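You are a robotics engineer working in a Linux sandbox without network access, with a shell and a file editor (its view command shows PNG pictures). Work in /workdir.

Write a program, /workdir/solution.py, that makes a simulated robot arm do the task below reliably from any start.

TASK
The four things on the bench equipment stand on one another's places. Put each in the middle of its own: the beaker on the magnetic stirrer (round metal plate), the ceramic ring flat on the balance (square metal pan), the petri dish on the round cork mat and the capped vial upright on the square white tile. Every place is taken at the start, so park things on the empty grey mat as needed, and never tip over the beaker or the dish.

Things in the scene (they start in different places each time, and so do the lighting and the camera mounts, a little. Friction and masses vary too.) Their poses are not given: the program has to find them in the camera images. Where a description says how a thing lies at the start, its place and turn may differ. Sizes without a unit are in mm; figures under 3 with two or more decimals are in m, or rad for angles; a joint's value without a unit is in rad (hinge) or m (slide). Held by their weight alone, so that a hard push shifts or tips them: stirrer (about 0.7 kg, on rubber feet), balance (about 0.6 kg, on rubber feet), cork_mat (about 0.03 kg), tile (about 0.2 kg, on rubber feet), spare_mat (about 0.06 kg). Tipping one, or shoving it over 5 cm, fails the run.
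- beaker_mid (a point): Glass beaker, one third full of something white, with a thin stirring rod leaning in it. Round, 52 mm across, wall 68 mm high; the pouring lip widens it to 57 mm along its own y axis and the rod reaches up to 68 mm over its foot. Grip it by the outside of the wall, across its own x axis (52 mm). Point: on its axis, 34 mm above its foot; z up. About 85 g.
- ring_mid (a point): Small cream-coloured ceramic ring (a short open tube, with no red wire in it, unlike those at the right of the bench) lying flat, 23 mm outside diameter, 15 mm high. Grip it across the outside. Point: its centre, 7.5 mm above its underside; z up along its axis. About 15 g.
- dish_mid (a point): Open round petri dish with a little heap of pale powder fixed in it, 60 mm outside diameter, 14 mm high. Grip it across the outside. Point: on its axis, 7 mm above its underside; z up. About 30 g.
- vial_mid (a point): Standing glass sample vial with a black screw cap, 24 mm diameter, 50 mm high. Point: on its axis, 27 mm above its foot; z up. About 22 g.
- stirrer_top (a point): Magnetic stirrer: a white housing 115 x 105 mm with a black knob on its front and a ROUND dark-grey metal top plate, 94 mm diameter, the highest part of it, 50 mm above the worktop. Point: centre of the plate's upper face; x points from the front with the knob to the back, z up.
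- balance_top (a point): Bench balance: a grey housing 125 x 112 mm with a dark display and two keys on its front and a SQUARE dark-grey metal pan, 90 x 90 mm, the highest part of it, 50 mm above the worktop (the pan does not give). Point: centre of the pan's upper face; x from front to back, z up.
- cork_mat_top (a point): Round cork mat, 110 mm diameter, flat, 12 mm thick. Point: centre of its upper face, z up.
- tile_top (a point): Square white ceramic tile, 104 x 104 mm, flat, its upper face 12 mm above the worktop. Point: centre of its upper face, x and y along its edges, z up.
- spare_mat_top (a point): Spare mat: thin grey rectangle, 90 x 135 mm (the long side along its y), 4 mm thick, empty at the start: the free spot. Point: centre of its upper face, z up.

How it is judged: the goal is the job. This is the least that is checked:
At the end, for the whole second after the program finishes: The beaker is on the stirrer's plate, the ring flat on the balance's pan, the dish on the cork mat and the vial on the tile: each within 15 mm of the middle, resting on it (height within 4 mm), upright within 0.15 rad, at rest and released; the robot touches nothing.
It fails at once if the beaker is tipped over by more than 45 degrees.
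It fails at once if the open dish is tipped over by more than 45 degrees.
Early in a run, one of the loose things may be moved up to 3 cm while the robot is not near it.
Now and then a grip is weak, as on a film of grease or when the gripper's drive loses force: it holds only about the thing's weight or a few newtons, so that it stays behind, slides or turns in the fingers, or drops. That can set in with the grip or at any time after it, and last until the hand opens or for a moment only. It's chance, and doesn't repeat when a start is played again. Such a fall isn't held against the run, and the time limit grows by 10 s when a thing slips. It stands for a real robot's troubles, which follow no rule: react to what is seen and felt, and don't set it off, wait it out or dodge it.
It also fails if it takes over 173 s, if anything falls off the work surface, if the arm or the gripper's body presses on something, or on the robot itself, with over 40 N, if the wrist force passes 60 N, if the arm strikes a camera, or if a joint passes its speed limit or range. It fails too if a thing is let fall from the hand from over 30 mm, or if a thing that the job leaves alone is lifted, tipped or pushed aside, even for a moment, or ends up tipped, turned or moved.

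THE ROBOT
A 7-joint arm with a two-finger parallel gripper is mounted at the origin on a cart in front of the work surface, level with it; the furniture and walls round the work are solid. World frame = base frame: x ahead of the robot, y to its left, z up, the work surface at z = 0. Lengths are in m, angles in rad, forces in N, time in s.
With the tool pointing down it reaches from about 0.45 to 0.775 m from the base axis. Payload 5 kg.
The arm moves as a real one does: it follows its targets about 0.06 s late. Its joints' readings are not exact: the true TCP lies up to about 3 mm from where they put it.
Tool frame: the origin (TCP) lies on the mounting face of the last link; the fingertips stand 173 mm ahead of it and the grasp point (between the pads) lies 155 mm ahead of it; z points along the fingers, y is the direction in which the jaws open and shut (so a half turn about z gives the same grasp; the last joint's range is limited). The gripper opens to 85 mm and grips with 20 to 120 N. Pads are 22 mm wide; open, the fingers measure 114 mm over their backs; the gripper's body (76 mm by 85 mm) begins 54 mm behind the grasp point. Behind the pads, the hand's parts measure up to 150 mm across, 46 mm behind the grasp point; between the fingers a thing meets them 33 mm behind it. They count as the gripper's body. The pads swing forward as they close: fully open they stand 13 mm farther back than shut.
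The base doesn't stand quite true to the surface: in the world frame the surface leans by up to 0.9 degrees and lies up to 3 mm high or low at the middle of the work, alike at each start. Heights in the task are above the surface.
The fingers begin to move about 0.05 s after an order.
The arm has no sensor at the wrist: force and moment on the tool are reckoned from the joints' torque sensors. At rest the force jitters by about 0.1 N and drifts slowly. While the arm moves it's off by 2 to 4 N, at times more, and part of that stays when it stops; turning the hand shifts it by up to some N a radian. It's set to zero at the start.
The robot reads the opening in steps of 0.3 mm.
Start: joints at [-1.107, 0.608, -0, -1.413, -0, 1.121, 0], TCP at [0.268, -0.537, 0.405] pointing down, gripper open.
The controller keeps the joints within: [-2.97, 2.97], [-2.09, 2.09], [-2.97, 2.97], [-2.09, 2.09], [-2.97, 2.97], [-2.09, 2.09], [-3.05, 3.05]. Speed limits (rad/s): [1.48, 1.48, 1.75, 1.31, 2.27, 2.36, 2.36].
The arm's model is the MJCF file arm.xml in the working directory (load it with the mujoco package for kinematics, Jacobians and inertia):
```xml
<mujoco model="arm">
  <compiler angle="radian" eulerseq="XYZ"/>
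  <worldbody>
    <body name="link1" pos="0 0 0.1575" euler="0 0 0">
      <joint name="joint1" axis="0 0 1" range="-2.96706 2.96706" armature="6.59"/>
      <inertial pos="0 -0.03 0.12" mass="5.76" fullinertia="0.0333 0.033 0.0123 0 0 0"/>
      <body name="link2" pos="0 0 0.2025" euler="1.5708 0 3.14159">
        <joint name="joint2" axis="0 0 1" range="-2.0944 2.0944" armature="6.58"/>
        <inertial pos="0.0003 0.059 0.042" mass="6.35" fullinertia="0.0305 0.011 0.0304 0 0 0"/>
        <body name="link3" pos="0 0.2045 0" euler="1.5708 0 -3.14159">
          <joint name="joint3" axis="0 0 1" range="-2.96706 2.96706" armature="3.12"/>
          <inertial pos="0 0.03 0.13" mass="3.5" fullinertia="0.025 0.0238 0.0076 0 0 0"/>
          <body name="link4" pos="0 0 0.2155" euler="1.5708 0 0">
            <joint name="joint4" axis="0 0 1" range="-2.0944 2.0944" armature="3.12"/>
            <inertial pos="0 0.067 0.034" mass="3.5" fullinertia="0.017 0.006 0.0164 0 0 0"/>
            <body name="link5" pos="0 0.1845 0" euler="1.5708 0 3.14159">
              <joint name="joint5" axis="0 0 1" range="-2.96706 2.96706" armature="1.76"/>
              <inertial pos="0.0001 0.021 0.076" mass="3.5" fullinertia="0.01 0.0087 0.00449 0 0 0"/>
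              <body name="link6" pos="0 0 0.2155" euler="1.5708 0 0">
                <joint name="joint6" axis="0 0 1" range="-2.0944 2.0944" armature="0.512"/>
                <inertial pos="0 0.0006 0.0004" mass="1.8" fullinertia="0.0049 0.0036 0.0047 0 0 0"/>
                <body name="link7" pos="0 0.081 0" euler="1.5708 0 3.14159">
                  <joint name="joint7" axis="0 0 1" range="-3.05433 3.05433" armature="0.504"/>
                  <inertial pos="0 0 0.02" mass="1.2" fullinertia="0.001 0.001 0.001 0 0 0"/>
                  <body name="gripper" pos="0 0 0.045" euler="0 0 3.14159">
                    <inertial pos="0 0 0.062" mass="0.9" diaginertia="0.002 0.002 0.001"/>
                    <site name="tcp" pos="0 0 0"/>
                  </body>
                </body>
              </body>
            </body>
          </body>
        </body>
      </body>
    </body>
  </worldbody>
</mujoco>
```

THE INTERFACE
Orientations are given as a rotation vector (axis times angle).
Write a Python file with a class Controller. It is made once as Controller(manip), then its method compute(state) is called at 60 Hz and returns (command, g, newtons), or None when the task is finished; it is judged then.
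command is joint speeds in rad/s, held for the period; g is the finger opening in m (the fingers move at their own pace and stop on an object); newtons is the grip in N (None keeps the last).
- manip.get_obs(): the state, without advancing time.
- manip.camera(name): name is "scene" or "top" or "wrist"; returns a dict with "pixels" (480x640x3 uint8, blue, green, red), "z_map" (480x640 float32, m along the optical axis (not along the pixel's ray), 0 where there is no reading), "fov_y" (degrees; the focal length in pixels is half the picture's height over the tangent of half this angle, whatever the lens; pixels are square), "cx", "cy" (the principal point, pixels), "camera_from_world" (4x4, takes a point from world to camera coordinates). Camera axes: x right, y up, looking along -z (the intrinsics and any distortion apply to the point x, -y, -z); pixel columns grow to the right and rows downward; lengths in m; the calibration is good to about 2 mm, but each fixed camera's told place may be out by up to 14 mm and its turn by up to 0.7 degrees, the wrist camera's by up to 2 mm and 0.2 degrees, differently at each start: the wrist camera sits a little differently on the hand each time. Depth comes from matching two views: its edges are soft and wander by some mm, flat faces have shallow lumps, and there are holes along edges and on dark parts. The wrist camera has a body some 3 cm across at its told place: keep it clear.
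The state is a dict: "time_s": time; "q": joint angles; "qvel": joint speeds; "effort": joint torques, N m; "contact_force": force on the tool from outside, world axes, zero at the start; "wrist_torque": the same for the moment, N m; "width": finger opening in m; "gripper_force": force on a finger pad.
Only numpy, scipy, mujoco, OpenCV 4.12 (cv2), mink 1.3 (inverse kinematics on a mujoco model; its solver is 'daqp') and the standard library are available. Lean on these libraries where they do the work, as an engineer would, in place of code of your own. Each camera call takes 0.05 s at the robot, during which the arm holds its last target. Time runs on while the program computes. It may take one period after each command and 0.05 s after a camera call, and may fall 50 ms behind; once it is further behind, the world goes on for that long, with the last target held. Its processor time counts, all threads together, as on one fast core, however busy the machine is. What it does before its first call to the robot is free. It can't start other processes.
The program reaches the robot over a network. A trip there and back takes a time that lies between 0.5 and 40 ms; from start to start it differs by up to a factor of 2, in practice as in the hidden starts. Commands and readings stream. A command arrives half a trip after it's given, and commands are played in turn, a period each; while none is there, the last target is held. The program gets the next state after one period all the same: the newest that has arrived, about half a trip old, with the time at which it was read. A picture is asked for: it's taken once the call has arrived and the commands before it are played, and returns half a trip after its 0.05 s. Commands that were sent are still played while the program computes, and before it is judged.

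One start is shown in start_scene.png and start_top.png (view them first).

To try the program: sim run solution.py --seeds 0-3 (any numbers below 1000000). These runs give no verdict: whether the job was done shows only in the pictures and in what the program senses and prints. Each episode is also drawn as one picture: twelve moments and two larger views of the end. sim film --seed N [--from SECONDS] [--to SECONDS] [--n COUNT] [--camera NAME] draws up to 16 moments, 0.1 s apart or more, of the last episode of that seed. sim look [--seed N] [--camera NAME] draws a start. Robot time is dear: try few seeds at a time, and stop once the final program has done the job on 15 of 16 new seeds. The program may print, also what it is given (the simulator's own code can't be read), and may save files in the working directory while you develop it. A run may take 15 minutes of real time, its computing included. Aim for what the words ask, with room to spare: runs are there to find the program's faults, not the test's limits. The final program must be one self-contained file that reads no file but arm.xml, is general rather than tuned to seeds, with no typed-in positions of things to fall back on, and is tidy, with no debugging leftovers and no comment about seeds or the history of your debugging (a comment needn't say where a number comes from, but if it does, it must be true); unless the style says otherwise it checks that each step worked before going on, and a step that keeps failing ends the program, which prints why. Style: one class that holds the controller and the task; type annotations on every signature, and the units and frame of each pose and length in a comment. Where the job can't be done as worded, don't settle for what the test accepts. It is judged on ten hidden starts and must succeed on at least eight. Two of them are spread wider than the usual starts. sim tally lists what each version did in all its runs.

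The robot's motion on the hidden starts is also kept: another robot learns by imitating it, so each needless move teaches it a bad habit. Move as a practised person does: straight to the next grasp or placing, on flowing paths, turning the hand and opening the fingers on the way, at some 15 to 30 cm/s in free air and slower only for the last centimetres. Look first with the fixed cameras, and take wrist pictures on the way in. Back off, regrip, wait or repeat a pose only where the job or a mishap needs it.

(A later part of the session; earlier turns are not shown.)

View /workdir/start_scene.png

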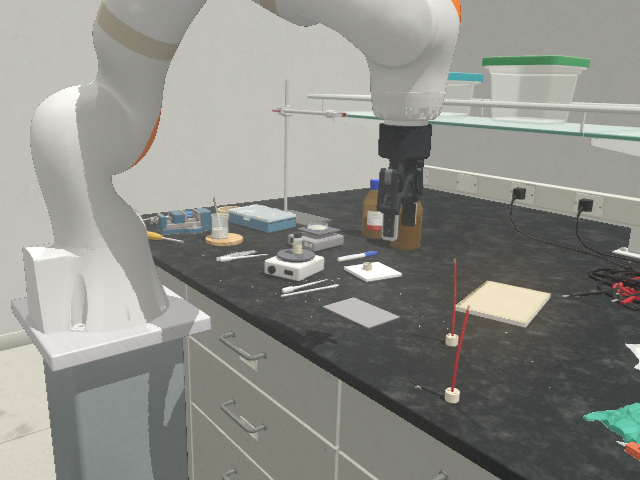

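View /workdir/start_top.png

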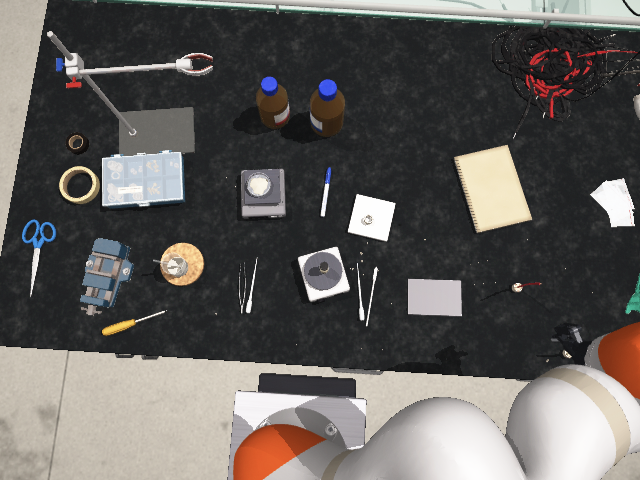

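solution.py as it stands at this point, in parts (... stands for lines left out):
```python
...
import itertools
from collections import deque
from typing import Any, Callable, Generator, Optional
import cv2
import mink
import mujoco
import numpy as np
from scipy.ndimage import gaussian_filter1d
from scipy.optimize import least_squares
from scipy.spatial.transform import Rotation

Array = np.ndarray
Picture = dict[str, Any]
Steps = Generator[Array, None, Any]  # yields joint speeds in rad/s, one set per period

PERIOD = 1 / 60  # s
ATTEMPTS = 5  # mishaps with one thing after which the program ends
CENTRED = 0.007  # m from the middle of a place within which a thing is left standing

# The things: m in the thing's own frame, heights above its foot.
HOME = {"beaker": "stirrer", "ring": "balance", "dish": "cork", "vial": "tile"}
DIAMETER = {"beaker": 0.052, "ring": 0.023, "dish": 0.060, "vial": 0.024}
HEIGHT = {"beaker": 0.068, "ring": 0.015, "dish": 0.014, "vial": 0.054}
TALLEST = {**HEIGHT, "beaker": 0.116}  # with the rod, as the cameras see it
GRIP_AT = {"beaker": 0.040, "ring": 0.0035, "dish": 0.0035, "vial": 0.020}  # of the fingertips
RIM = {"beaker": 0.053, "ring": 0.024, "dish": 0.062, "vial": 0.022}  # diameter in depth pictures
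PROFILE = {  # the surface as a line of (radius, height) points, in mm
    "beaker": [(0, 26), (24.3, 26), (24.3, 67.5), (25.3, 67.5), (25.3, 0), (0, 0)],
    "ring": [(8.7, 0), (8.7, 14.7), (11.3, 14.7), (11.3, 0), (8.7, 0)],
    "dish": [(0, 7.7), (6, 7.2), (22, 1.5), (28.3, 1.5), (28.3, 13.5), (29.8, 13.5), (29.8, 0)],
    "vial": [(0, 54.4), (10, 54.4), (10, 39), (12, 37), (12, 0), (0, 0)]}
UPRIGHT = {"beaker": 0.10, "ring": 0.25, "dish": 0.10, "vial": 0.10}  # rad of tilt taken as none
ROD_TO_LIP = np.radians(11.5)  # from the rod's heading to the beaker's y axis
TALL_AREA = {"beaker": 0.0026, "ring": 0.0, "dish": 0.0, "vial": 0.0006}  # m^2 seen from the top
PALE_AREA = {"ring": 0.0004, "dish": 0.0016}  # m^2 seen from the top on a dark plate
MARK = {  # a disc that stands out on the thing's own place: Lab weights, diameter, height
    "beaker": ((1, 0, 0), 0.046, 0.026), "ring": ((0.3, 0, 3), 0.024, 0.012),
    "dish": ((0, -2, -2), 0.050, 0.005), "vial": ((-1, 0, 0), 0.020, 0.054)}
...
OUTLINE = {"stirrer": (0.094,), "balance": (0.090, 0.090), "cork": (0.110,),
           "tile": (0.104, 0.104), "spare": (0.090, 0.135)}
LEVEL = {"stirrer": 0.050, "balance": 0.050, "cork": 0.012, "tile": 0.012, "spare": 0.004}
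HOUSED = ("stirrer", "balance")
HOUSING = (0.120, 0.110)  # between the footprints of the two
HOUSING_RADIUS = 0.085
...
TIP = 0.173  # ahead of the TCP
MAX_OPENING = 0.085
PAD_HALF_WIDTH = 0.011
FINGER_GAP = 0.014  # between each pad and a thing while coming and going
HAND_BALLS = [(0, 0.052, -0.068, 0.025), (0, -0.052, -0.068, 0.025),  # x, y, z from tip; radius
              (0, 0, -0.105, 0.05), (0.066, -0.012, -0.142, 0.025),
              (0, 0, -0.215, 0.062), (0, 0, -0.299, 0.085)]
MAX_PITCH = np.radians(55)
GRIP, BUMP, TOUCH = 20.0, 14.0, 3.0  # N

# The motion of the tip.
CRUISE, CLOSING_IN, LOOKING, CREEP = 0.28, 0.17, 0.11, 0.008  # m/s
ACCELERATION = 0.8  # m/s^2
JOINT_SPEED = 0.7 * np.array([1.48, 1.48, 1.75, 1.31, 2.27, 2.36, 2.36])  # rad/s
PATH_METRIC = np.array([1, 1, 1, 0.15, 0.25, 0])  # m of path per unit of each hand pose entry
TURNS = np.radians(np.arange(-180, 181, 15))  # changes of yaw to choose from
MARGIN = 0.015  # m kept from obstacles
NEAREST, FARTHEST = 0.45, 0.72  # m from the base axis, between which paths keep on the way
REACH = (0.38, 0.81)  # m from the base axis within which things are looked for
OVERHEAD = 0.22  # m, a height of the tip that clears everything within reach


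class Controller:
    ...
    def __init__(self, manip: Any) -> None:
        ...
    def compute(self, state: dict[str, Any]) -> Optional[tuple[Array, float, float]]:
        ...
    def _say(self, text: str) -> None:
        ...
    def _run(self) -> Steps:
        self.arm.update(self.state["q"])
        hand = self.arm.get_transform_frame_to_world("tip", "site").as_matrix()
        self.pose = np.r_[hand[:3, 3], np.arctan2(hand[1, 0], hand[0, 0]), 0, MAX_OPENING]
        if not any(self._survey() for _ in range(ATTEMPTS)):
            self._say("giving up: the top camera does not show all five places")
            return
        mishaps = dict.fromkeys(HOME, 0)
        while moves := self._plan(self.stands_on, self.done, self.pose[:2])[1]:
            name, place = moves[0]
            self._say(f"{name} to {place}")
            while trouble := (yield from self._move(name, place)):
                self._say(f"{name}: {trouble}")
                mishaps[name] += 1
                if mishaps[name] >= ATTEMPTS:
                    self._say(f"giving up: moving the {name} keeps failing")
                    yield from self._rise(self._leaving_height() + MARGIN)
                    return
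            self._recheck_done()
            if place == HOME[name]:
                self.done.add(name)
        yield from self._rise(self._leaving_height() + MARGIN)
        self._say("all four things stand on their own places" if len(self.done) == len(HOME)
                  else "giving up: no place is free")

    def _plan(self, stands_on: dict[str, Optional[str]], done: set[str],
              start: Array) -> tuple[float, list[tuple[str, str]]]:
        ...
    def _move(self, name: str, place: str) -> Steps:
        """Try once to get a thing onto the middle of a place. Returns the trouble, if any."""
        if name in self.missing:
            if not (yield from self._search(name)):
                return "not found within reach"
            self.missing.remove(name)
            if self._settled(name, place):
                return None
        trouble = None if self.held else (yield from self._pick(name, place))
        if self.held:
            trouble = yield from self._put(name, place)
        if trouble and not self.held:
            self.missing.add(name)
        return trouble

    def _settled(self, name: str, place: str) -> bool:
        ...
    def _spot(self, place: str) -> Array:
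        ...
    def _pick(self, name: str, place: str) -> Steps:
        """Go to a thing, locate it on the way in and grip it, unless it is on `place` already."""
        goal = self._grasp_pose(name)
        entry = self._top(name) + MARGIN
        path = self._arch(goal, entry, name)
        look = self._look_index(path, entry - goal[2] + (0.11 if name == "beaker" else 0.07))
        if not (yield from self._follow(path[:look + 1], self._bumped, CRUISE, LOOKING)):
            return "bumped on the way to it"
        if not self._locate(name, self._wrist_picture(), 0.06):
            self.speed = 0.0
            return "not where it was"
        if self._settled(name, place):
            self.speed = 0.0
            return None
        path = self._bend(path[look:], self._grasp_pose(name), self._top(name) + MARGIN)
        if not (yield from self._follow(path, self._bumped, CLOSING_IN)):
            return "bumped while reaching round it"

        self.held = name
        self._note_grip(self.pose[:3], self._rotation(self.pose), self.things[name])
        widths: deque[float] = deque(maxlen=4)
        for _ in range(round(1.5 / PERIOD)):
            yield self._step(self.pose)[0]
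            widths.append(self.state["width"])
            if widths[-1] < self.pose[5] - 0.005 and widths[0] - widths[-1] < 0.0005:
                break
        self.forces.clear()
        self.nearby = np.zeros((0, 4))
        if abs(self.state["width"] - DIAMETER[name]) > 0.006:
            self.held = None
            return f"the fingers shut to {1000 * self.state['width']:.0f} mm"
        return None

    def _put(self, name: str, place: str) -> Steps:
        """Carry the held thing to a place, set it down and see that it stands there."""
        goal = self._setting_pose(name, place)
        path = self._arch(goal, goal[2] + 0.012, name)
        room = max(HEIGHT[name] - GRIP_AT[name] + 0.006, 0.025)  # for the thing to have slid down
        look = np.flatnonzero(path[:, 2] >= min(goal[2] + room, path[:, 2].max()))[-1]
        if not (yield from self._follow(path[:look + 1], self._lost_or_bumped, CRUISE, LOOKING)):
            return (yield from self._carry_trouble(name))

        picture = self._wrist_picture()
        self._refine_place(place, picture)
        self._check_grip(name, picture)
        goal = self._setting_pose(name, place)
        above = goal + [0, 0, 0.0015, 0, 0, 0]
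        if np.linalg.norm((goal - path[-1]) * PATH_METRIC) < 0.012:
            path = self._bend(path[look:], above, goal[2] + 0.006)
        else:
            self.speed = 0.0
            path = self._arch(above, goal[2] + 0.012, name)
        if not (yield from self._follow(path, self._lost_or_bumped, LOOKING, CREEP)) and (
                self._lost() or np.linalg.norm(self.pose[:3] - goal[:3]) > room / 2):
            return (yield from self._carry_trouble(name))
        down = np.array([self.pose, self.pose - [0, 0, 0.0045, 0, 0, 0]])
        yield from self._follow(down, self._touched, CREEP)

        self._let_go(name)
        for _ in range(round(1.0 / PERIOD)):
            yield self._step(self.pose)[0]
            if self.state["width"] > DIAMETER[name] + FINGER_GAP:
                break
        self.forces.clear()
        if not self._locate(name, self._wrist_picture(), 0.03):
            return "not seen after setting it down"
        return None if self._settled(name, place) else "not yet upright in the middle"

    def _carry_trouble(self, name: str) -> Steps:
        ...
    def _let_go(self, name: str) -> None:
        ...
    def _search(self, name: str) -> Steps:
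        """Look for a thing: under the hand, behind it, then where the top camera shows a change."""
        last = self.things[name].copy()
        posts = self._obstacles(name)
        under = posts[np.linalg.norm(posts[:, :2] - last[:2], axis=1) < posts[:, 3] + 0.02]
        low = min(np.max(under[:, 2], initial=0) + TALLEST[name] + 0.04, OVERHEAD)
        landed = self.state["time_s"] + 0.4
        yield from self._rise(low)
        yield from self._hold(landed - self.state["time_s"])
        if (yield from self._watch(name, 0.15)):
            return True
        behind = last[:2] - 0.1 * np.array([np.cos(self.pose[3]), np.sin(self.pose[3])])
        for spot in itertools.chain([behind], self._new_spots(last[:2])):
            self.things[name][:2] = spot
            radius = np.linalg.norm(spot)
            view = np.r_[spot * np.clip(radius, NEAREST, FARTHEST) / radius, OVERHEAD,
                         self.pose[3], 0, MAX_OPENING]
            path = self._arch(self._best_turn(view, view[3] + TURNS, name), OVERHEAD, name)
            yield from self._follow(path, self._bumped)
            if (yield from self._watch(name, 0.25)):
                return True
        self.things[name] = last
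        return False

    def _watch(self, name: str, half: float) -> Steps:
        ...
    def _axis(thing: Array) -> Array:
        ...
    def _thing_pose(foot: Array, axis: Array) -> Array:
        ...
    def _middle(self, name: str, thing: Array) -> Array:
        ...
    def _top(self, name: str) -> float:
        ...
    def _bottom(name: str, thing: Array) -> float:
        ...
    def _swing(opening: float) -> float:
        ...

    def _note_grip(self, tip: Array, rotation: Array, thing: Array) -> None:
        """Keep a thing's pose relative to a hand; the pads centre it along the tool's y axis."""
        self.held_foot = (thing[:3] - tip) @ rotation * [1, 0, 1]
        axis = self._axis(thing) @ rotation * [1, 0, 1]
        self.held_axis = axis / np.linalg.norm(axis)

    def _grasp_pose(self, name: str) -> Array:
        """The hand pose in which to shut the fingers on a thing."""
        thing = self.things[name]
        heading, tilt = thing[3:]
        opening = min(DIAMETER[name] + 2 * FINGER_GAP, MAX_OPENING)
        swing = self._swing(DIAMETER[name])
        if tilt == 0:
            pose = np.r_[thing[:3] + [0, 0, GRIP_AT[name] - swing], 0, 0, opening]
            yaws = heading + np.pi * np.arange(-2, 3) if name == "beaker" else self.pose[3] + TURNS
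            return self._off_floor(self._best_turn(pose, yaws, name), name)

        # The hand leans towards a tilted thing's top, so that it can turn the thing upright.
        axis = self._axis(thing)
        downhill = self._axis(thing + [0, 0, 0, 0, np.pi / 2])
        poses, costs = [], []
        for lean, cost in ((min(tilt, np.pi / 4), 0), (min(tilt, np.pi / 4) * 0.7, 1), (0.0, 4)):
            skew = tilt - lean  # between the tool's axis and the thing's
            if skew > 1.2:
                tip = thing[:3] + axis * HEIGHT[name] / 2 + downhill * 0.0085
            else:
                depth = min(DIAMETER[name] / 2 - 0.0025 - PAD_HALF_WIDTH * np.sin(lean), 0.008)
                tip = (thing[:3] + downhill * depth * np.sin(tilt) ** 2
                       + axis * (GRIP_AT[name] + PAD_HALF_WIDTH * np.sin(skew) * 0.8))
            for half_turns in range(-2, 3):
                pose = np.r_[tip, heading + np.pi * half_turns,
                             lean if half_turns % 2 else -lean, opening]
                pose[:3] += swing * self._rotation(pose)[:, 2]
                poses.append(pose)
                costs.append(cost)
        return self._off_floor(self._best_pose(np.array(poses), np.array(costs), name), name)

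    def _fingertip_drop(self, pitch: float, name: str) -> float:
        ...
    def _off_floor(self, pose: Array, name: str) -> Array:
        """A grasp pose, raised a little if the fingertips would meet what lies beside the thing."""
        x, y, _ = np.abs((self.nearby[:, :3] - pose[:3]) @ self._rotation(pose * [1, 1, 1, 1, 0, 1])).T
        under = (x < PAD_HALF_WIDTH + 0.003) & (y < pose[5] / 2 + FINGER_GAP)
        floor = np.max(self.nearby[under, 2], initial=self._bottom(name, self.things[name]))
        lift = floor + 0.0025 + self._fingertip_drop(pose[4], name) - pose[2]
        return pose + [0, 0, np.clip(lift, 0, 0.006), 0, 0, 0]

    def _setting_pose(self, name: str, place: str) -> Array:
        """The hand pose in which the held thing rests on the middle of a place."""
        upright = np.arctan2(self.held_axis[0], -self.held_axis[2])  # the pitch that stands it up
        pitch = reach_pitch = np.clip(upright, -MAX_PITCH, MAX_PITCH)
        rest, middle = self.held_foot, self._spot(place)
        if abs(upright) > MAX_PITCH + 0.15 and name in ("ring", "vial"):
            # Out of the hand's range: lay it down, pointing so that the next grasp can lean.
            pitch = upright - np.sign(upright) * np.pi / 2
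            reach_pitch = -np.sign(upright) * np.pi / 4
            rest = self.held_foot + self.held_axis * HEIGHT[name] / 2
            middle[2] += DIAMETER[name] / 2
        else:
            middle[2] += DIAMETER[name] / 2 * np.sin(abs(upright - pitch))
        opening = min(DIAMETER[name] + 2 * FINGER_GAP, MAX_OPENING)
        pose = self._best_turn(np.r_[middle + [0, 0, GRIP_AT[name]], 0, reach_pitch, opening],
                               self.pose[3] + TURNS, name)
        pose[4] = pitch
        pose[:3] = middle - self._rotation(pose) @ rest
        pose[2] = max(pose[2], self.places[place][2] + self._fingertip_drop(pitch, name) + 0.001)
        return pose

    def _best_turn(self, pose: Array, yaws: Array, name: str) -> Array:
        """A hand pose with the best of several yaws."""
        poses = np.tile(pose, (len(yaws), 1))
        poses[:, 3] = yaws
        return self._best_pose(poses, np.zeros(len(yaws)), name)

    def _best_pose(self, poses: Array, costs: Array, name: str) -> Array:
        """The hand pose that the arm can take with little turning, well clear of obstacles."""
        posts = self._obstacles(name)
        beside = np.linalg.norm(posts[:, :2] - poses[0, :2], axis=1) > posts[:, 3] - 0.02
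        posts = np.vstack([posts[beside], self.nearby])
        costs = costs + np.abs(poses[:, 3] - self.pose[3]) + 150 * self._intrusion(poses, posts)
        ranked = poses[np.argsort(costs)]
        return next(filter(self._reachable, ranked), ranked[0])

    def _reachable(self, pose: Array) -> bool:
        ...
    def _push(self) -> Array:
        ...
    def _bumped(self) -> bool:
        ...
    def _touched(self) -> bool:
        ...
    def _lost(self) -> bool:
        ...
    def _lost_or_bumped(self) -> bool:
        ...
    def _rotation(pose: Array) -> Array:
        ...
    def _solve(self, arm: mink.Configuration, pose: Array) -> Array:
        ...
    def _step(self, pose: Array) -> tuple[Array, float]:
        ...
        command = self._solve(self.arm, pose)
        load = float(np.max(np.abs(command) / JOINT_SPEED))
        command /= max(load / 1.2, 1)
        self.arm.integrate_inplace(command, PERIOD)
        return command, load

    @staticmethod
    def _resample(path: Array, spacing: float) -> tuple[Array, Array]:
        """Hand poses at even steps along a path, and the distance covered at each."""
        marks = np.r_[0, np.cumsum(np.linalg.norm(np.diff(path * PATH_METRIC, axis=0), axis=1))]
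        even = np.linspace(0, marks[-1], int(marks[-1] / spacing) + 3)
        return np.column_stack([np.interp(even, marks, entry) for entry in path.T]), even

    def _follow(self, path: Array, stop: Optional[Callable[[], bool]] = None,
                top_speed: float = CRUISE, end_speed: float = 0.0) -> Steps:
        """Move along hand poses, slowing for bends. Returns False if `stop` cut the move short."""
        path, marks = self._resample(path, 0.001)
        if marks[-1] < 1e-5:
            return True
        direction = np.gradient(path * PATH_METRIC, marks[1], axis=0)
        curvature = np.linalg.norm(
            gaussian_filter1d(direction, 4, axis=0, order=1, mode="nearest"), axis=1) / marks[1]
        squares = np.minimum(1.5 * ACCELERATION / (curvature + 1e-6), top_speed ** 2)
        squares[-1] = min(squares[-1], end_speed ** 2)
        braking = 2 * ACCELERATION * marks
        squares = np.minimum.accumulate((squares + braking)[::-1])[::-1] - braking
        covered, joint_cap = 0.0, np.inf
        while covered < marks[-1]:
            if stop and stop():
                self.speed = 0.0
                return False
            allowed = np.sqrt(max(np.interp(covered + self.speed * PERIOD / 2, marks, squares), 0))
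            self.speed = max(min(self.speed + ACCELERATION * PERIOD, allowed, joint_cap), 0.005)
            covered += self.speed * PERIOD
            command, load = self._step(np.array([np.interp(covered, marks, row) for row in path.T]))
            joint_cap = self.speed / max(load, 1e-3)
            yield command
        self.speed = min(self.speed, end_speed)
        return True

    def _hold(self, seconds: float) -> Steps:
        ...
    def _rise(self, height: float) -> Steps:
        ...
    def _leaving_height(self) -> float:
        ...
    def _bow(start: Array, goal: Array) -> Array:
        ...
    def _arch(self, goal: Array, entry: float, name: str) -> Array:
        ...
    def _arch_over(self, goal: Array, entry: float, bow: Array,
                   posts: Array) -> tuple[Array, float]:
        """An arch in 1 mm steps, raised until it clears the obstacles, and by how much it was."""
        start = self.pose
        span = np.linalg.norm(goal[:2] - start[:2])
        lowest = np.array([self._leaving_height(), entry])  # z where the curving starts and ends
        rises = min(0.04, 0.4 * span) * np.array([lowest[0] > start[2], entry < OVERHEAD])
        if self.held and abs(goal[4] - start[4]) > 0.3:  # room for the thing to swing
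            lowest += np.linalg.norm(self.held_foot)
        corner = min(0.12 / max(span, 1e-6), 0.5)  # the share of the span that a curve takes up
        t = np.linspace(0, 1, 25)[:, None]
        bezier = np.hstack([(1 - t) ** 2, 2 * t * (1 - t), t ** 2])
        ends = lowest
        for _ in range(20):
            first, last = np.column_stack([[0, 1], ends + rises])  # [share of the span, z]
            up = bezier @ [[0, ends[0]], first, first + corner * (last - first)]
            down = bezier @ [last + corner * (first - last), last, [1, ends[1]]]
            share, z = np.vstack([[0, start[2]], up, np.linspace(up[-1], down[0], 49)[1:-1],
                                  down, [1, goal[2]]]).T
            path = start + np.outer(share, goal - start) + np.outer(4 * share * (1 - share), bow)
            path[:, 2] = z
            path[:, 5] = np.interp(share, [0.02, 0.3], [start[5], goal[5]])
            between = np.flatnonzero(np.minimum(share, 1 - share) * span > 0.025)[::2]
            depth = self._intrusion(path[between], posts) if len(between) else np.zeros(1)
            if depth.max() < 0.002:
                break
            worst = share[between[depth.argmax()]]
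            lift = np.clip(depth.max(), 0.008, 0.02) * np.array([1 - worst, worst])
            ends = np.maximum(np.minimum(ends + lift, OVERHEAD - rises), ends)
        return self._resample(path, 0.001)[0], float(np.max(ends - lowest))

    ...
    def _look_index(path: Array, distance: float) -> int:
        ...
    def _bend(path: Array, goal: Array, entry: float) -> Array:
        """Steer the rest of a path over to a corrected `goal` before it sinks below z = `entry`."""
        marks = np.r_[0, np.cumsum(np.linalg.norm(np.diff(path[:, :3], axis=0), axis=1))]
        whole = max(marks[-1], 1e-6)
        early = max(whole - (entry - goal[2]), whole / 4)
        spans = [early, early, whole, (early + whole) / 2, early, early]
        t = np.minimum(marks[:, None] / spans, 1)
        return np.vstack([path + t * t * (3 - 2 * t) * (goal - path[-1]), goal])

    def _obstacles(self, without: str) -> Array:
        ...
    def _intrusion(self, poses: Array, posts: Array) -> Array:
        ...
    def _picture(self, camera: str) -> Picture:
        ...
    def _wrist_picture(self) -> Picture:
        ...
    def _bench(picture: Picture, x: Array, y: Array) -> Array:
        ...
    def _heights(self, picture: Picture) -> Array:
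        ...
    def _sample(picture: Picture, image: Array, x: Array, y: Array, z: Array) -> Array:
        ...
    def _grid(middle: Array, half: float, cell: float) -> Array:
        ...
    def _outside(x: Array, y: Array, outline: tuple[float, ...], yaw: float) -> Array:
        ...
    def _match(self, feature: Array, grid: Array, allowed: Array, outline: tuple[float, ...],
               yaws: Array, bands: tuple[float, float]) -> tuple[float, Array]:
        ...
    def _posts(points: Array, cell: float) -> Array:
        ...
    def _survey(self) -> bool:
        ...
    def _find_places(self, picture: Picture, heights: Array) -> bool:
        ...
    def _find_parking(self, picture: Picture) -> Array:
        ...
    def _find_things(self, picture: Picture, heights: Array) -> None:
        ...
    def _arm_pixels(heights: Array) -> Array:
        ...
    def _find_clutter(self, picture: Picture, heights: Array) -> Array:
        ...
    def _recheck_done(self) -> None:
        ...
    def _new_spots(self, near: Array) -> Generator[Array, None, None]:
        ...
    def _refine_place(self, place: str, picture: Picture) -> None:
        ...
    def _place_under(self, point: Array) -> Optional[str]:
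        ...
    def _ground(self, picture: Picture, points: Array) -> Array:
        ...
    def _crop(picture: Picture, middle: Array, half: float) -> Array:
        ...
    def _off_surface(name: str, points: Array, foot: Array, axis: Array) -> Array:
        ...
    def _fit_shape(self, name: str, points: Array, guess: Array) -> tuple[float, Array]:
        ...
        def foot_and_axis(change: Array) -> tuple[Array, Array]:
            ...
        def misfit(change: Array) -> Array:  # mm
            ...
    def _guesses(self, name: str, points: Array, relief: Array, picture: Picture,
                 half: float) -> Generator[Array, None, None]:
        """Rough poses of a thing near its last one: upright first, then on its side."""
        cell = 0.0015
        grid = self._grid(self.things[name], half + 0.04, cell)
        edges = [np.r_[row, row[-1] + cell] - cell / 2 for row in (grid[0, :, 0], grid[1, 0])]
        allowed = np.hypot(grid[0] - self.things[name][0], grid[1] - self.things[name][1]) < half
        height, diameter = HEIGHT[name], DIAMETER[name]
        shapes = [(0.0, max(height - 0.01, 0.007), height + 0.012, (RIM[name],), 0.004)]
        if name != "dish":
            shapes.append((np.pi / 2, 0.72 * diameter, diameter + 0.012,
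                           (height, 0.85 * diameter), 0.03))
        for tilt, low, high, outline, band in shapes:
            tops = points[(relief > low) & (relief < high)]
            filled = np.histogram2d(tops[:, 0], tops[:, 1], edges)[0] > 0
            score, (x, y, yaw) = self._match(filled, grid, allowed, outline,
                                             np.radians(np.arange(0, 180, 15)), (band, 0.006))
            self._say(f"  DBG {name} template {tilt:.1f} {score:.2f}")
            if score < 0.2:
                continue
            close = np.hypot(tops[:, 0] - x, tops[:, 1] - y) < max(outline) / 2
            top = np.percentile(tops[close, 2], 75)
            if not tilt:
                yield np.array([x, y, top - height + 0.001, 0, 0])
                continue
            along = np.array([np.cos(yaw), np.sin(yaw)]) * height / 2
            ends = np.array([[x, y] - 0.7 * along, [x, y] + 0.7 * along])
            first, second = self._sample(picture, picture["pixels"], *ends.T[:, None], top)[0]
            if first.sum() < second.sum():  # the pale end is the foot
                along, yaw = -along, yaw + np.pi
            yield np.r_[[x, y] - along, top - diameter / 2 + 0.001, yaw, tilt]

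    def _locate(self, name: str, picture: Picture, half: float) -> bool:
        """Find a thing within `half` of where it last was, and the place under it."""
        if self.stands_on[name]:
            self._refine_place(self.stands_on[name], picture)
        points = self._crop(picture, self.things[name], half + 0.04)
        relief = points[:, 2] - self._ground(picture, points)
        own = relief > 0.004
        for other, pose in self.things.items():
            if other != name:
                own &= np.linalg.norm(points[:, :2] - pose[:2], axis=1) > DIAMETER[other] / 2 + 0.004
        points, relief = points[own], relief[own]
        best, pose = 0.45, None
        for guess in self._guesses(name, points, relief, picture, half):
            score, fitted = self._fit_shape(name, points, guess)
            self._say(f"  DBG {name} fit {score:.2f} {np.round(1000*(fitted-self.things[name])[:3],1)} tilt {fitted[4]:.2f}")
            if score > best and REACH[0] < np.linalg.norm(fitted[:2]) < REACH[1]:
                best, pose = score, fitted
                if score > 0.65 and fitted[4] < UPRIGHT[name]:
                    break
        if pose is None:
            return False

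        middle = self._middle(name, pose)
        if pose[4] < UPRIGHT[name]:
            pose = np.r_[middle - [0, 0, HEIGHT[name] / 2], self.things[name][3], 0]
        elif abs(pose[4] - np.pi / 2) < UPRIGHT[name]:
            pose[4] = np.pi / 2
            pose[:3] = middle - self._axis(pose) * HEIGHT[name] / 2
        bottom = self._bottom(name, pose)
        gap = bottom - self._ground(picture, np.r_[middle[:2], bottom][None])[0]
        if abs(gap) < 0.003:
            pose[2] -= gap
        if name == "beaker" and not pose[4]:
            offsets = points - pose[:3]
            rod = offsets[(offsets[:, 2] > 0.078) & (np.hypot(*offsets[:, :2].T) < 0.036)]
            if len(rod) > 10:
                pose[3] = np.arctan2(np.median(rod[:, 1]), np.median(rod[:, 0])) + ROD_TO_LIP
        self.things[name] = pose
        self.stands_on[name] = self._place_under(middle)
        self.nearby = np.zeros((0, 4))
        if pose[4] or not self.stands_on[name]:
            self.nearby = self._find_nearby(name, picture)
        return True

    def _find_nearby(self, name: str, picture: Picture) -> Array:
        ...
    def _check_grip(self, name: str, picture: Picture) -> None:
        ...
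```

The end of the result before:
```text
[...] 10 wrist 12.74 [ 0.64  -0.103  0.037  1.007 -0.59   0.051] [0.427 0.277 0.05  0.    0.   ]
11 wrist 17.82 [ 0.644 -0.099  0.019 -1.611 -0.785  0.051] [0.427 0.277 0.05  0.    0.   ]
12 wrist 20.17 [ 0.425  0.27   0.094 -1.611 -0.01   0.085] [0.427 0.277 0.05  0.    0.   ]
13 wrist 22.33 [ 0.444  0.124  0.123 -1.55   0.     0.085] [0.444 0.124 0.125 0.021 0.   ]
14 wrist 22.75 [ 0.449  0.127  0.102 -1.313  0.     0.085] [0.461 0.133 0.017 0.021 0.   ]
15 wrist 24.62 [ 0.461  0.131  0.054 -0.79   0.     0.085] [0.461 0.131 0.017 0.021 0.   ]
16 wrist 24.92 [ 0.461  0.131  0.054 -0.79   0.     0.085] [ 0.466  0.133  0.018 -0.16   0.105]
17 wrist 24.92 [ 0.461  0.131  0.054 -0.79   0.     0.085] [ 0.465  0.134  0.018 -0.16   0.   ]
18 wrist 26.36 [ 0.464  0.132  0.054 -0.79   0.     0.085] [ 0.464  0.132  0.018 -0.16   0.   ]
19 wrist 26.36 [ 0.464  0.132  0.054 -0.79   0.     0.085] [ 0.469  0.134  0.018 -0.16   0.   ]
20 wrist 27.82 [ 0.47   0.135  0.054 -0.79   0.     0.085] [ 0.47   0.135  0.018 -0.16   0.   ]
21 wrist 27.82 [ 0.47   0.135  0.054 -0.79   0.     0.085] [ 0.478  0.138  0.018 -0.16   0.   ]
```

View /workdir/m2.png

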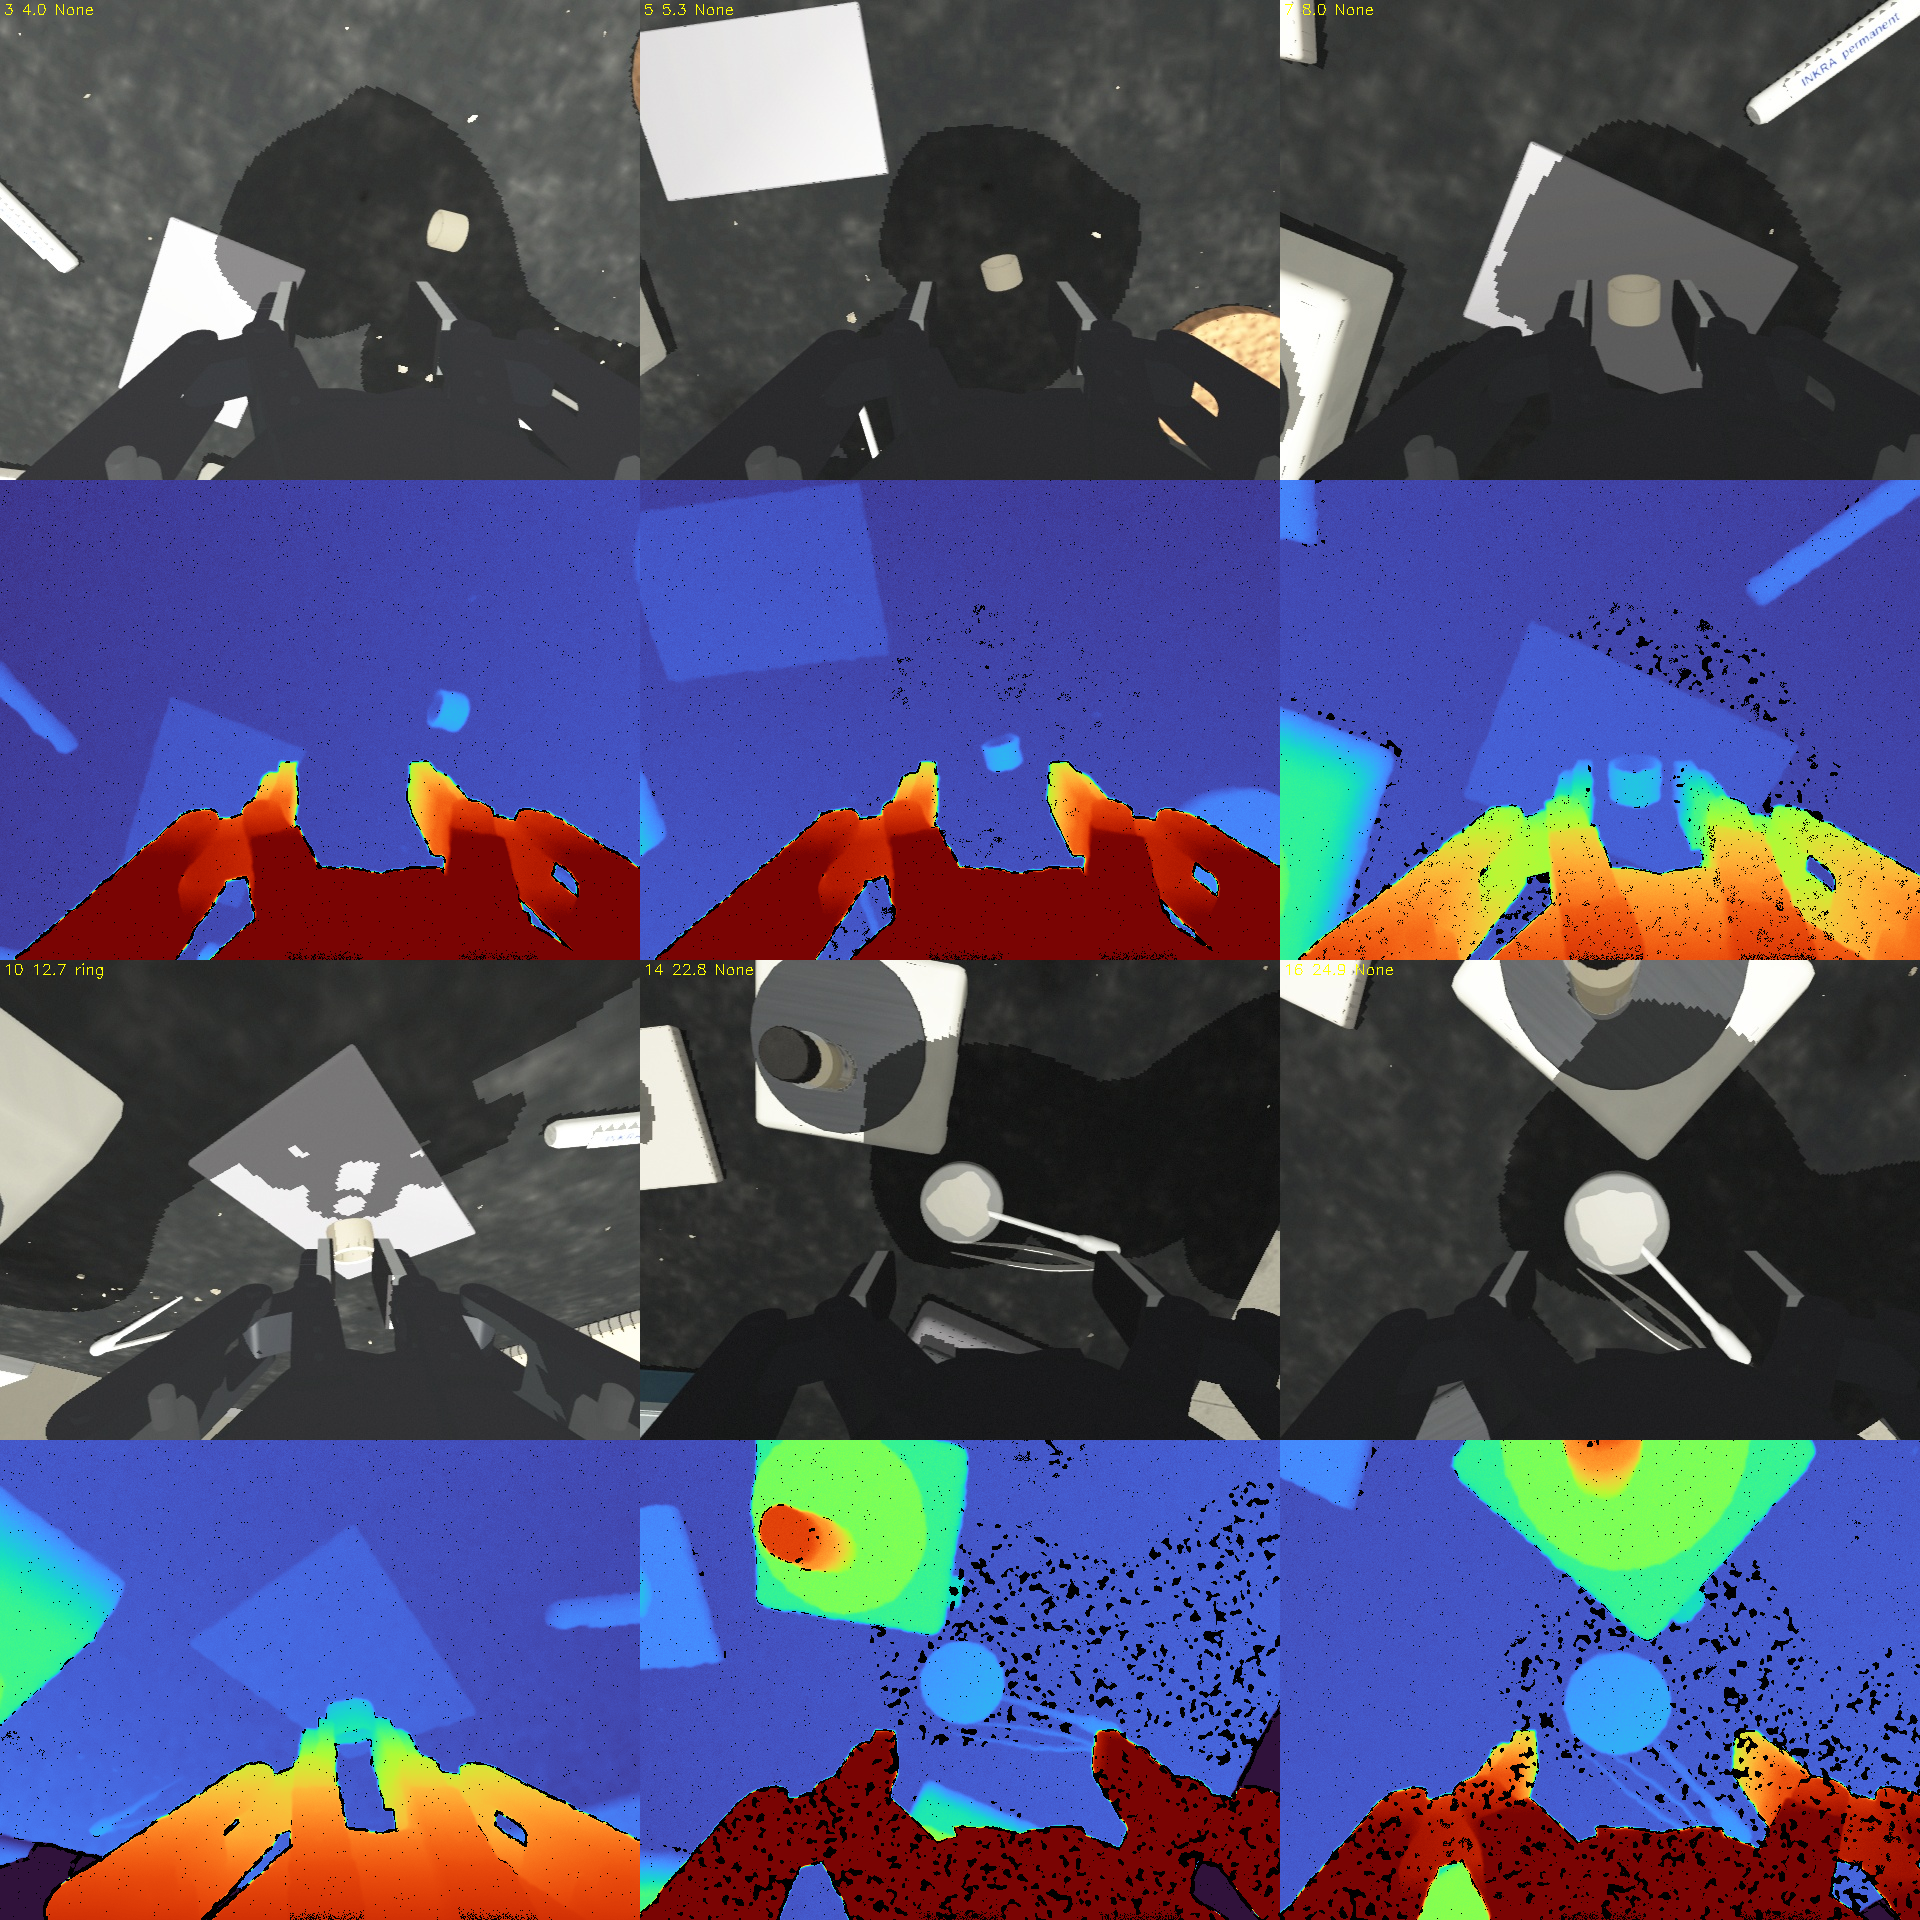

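```bash
cd /workdir; python - <<'E'
s=open('solution.py').read()
def rep(a,b,n=1):
    global s
    assert s.count(a)==n,(a,s.count(a)); s=s.replace(a,b)
rep('(29.8, 13.5), (29.8, 0)],','(29.8, 13.5),\n             (29.8, 0), (0, 0)],')
rep('''        if name != "dish":
            shapes.append(''','''        if name == "dish":
            shapes.append((np.pi, 0.01, height + 0.012, (diameter,), 0.03))
        else:
            shapes.append(''')
rep('''                yield np.array([x, y, top - height + 0.001, 0, 0])
                continue
''','''                yield np.array([x, y, top - height + 0.001, 0, 0])
                continue
            if tilt == np.pi:
                yield np.array([x, y, top, 0, tilt])
                continue
''')
rep('upright first, then on its side','upright first, then fallen over')
rep('if score > 0.65 and fitted[4]','if score > 0.7 and fitted[4]')
rep('''                if mishaps[name] >= ATTEMPTS:
                    self._say(f"giving up: moving the {name} keeps failing")
''','''                if mishaps[name] >= ATTEMPTS or trouble == UPSIDE_DOWN:
                    self._say(f"giving up: the {name} cannot be moved")
''')
rep('''            self.missing.remove(name)
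''','''            if self.things[name][4] > 2.2 and name != "ring":
                return UPSIDE_DOWN
            self.missing.remove(name)
''')
rep('''CENTRED = 0.007''','''UPSIDE_DOWN = "has landed upside down"  # the one mishap that no retry can mend
CENTRED = 0.007''')
rep('''        middle = self._middle(name, pose)
        if pose[4] < UPRIGHT''','''        middle = self._middle(name, pose)
        if name == "ring" and pose[4] > np.pi / 2:  # either end of it will do for a foot
            pose = self._thing_pose(2 * middle - pose[:3], -self._axis(pose))
        if pose[4] < UPRIGHT''')
rep(' > 2.2 and name != "ring":',' > 2.2:')
# planned yaw persists
rep('goal = self._grasp_pose(name)','goal = self._grasp_pose(name, self.pose[3])')
rep('self._bend(path[look:], self._grasp_pose(name), self','self._bend(path[look:], self._grasp_pose(name, goal[3]), self')
rep('''        goal = self._setting_pose(name, place)
        path = self._arch''','''        goal = self._setting_pose(name, place, self.pose[3])
        path = self._arch''')
rep('goal = self._setting_pose(name, place)\n','goal = self._setting_pose(name, place, goal[3])\n')
rep('''def _grasp_pose(self, name: str) -> Array:
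        """The hand pose in which to shut the fingers on a thing."""''','''def _grasp_pose(self, name: str, yaw: float) -> Array:
        """The hand pose in which to shut the fingers on a thing, turned little from `yaw`."""''')
rep('''            pose = np.r_[thing[:3] + [0, 0, GRIP_AT[name] - swing], 0, 0, opening]
            yaws = heading + np.pi * np.arange(-2, 3) if name == "beaker" else self.pose[3] + TURNS
            return self._off_floor(self._best_turn(pose, yaws, name), name)''','''            pose = np.r_[thing[:3] + [0, 0, GRIP_AT[name] - swing], yaw, 0, opening]
            turns = heading - yaw + np.pi * np.arange(-2, 3) if name == "beaker" else TURNS
            return self._off_floor(self._best_turn(pose, turns, name), name)''')
rep('costs.append(cost)','costs.append(cost + abs(pose[3] - yaw))')
rep('''def _setting_pose(self, name: str, place: str) -> Array:
        """The hand pose in which the held thing rests on the middle of a place."""''','''def _setting_pose(self, name: str, place: str, yaw: float) -> Array:
        """The hand pose in which the held thing rests on a place, turned little from `yaw`."""''')
rep('''GRIP_AT[name]], 0, reach_pitch, opening],
                               self.pose[3] + TURNS, name)''','''GRIP_AT[name]], yaw, reach_pitch, opening],
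                               TURNS, name)''')
rep('''pose: Array, yaws: Array, name: str) -> Array:
        """A hand pose with the best of several yaws."""
        poses = np.tile(pose, (len(yaws), 1))
        poses[:, 3] = yaws
        return self._best_pose(poses, np.zeros(len(yaws)), name)''','''pose: Array, turns: Array, name: str) -> Array:
        """A hand pose after the best of several changes of its yaw."""
        return self._best_pose(pose + np.outer(turns, [0, 0, 0, 1, 0, 0]), np.abs(turns), name)''')
rep('"""The hand pose that the arm can take with little turning, well clear of obstacles."""','"""Of the hand poses that the arm can take, a cheap one that is clear of obstacles."""')
rep('''        costs = costs + np.abs(poses[:, 3] - self.pose[3]) + 150 * self._intrusion(poses, posts)
        ranked = poses[np.argsort(costs)]''','''        ranked = poses[np.argsort(costs + 150 * self._intrusion(poses, posts))]''')
rep('self._best_turn(view, view[3] + TURNS, name)','self._best_turn(view, TURNS, name)')
rep('''        return np.vstack([path + t * t * (3 - 2 * t) * (goal - path[-1]), goal])''','''        bent = np.vstack([path + t * t * (3 - 2 * t) * (goal - path[-1]), goal])
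        bent[:, 3] = np.clip(bent[:, 3], *sorted(bent[[0, -1], 3]))  # no turning to and fro
        return bent''')
rep('''        look = np.flatnonzero(path[:, 2] >= min(goal[2] + room, path[:, 2].max()))[-1]
''','''        high = np.flatnonzero(path[:, 2] >= min(goal[2] + room, path[:, 2].max()))
        look = max(high[-1], len(path) - round(2.5 * room / STEP))
''')
rep('''            path = self._bend(path[look:], above, goal[2] + 0.006)
        else:
            self.speed = 0.0
            path = self._arch(above, goal[2] + 0.012, name)
        if not (yield from self._follow(path, self._lost_or_bumped, LOOKING, CREEP))''','''            path, speed = self._bend(path[look:], above, goal[2] + 0.006), LOOKING
        else:
            self.speed = 0.0
            path, speed = self._arch(above, goal[2] + 0.012, name), CLOSING_IN
        if not (yield from self._follow(path, self._lost_or_bumped, speed, CREEP))''')
rep('self._resample(path, 0.001)','self._resample(path)',2)
rep('def _resample(path: Array, spacing: float)','def _resample(path: Array)')
rep('/ spacing','/ STEP')
rep('An arch in 1 mm steps, raised','An arch, raised')
rep('MARGIN = 0.015','STEP = 0.001  # m between the hand poses of a path\nMARGIN = 0.015')
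open('solution.py','w').write(s)
E
cat solution.py devtail.py > dev.py; sim run dev.py --seeds 12-17 > out.txt; grep -v DBG out.txt | grep -v " to [a-z]*$"; grep recheck out.txt | cut -c20- | sort | uniq | tr '\n' ' '
```

```text
seed 12: ran (42.49 s, 0.42 s of it while the program computed)
  peaks (forces smoothed over 0.04 s; joint_speed as a share of its limit): {'wrist_N': 13.55, 'joint_speed': 0.71}
  printed:
     41.04 s  all four things stand on their own places
    dump 10
seed 13: ran (27.22 s, 0.35 s of it while the program computed)
  peaks (forces smoothed over 0.04 s; joint_speed as a share of its limit): {'wrist_N': 13.54, 'joint_speed': 0.7}
  printed:
     25.83 s  all four things stand on their own places
    dump 8
seed 14: ran (27.84 s, 0.37 s of it while the program computed)
  peaks (forces smoothed over 0.04 s; joint_speed as a share of its limit): {'wrist_N': 13.04, 'joint_speed': 0.7}
  printed:
     19.92 s  dish: seems to have been shifted
     26.44 s  all four things stand on their own places
    dump 7
seed 15: ran (33.75 s, 0.45 s of it while the program computed)
  peaks (forces smoothed over 0.04 s; joint_speed as a share of its limit): {'wrist_N': 17.06, 'joint_speed': 0.7}
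  printed:
     32.29 s  all four things stand on their own places
    dump 9
seed 16: ran (31.94 s, 0.39 s of it while the program computed)
  peaks (forces smoothed over 0.04 s; joint_speed as a share of its limit): {'wrist_N': 10.02, 'joint_speed': 0.61}
  printed:
     28.80 s  beaker: sits differently in the fingers than expected
     30.48 s  all four things stand on their own places
    dump 12
seed 17: ran (28.15 s, 0.38 s of it while the program computed)
  peaks (forces smoothed over 0.04 s; joint_speed as a share of its limit): {'wrist_N': 10.66, 'joint_speed': 0.71}
  printed:
      9.16 s  ring: sits differently in the fingers than expected
     15.64 s  vial: sits differently in the fingers than expected
     26.73 s  all four things stand on their own places
    dump 11
seed 12 drawn, picture: /workdir/pics/film_53_12.png
seed 13 drawn, picture: /workdir/pics/film_53_13.png
seed 14 drawn, picture: /workdir/pics/film_53_14.png
seed 15 drawn, picture: /workdir/pics/film_53_15.png
seed 16 drawn, picture: /workdir/pics/film_53_16.png
seed 17 drawn, picture: /workdir/pics/film_53_17.png
6 run
 recheck beaker 108 [-2.  2.]  recheck beaker 86 [-2.  0.]  recheck beaker 88 [-2.  0.]  recheck beaker 93 [0. 0.]  recheck beaker 93 [2. 6.]  recheck dish 29 [-6.  0.]  recheck dish 30 [-6.  0.]  recheck dish 31 [-8. -6.]  recheck dish 32 [-8. -4.]  recheck ring 12 [ 4. -2.]  recheck ring 20 [ 4. -4.]  recheck ring 20 [ 4. -6.]  recheck ring 21 [6. 0.]  recheck ring 22 [6. 0.]  recheck ring 23 [4. 0.]  recheck ring 24 [ 0. -4.]  recheck ring 25 [ 0. -4.]  recheck ring 25 [ 4. -6.]  recheck vial 110 [-2. -2.]  recheck vial 111 [-2.  2.]  recheck vial 111 [-2. -2.]  recheck vial 112 [-2. -2.]  recheck vial 121 [-2.  0.]  recheck vial 122 [ 0. -4.]  recheck vial 123 [-2.  0.]
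```

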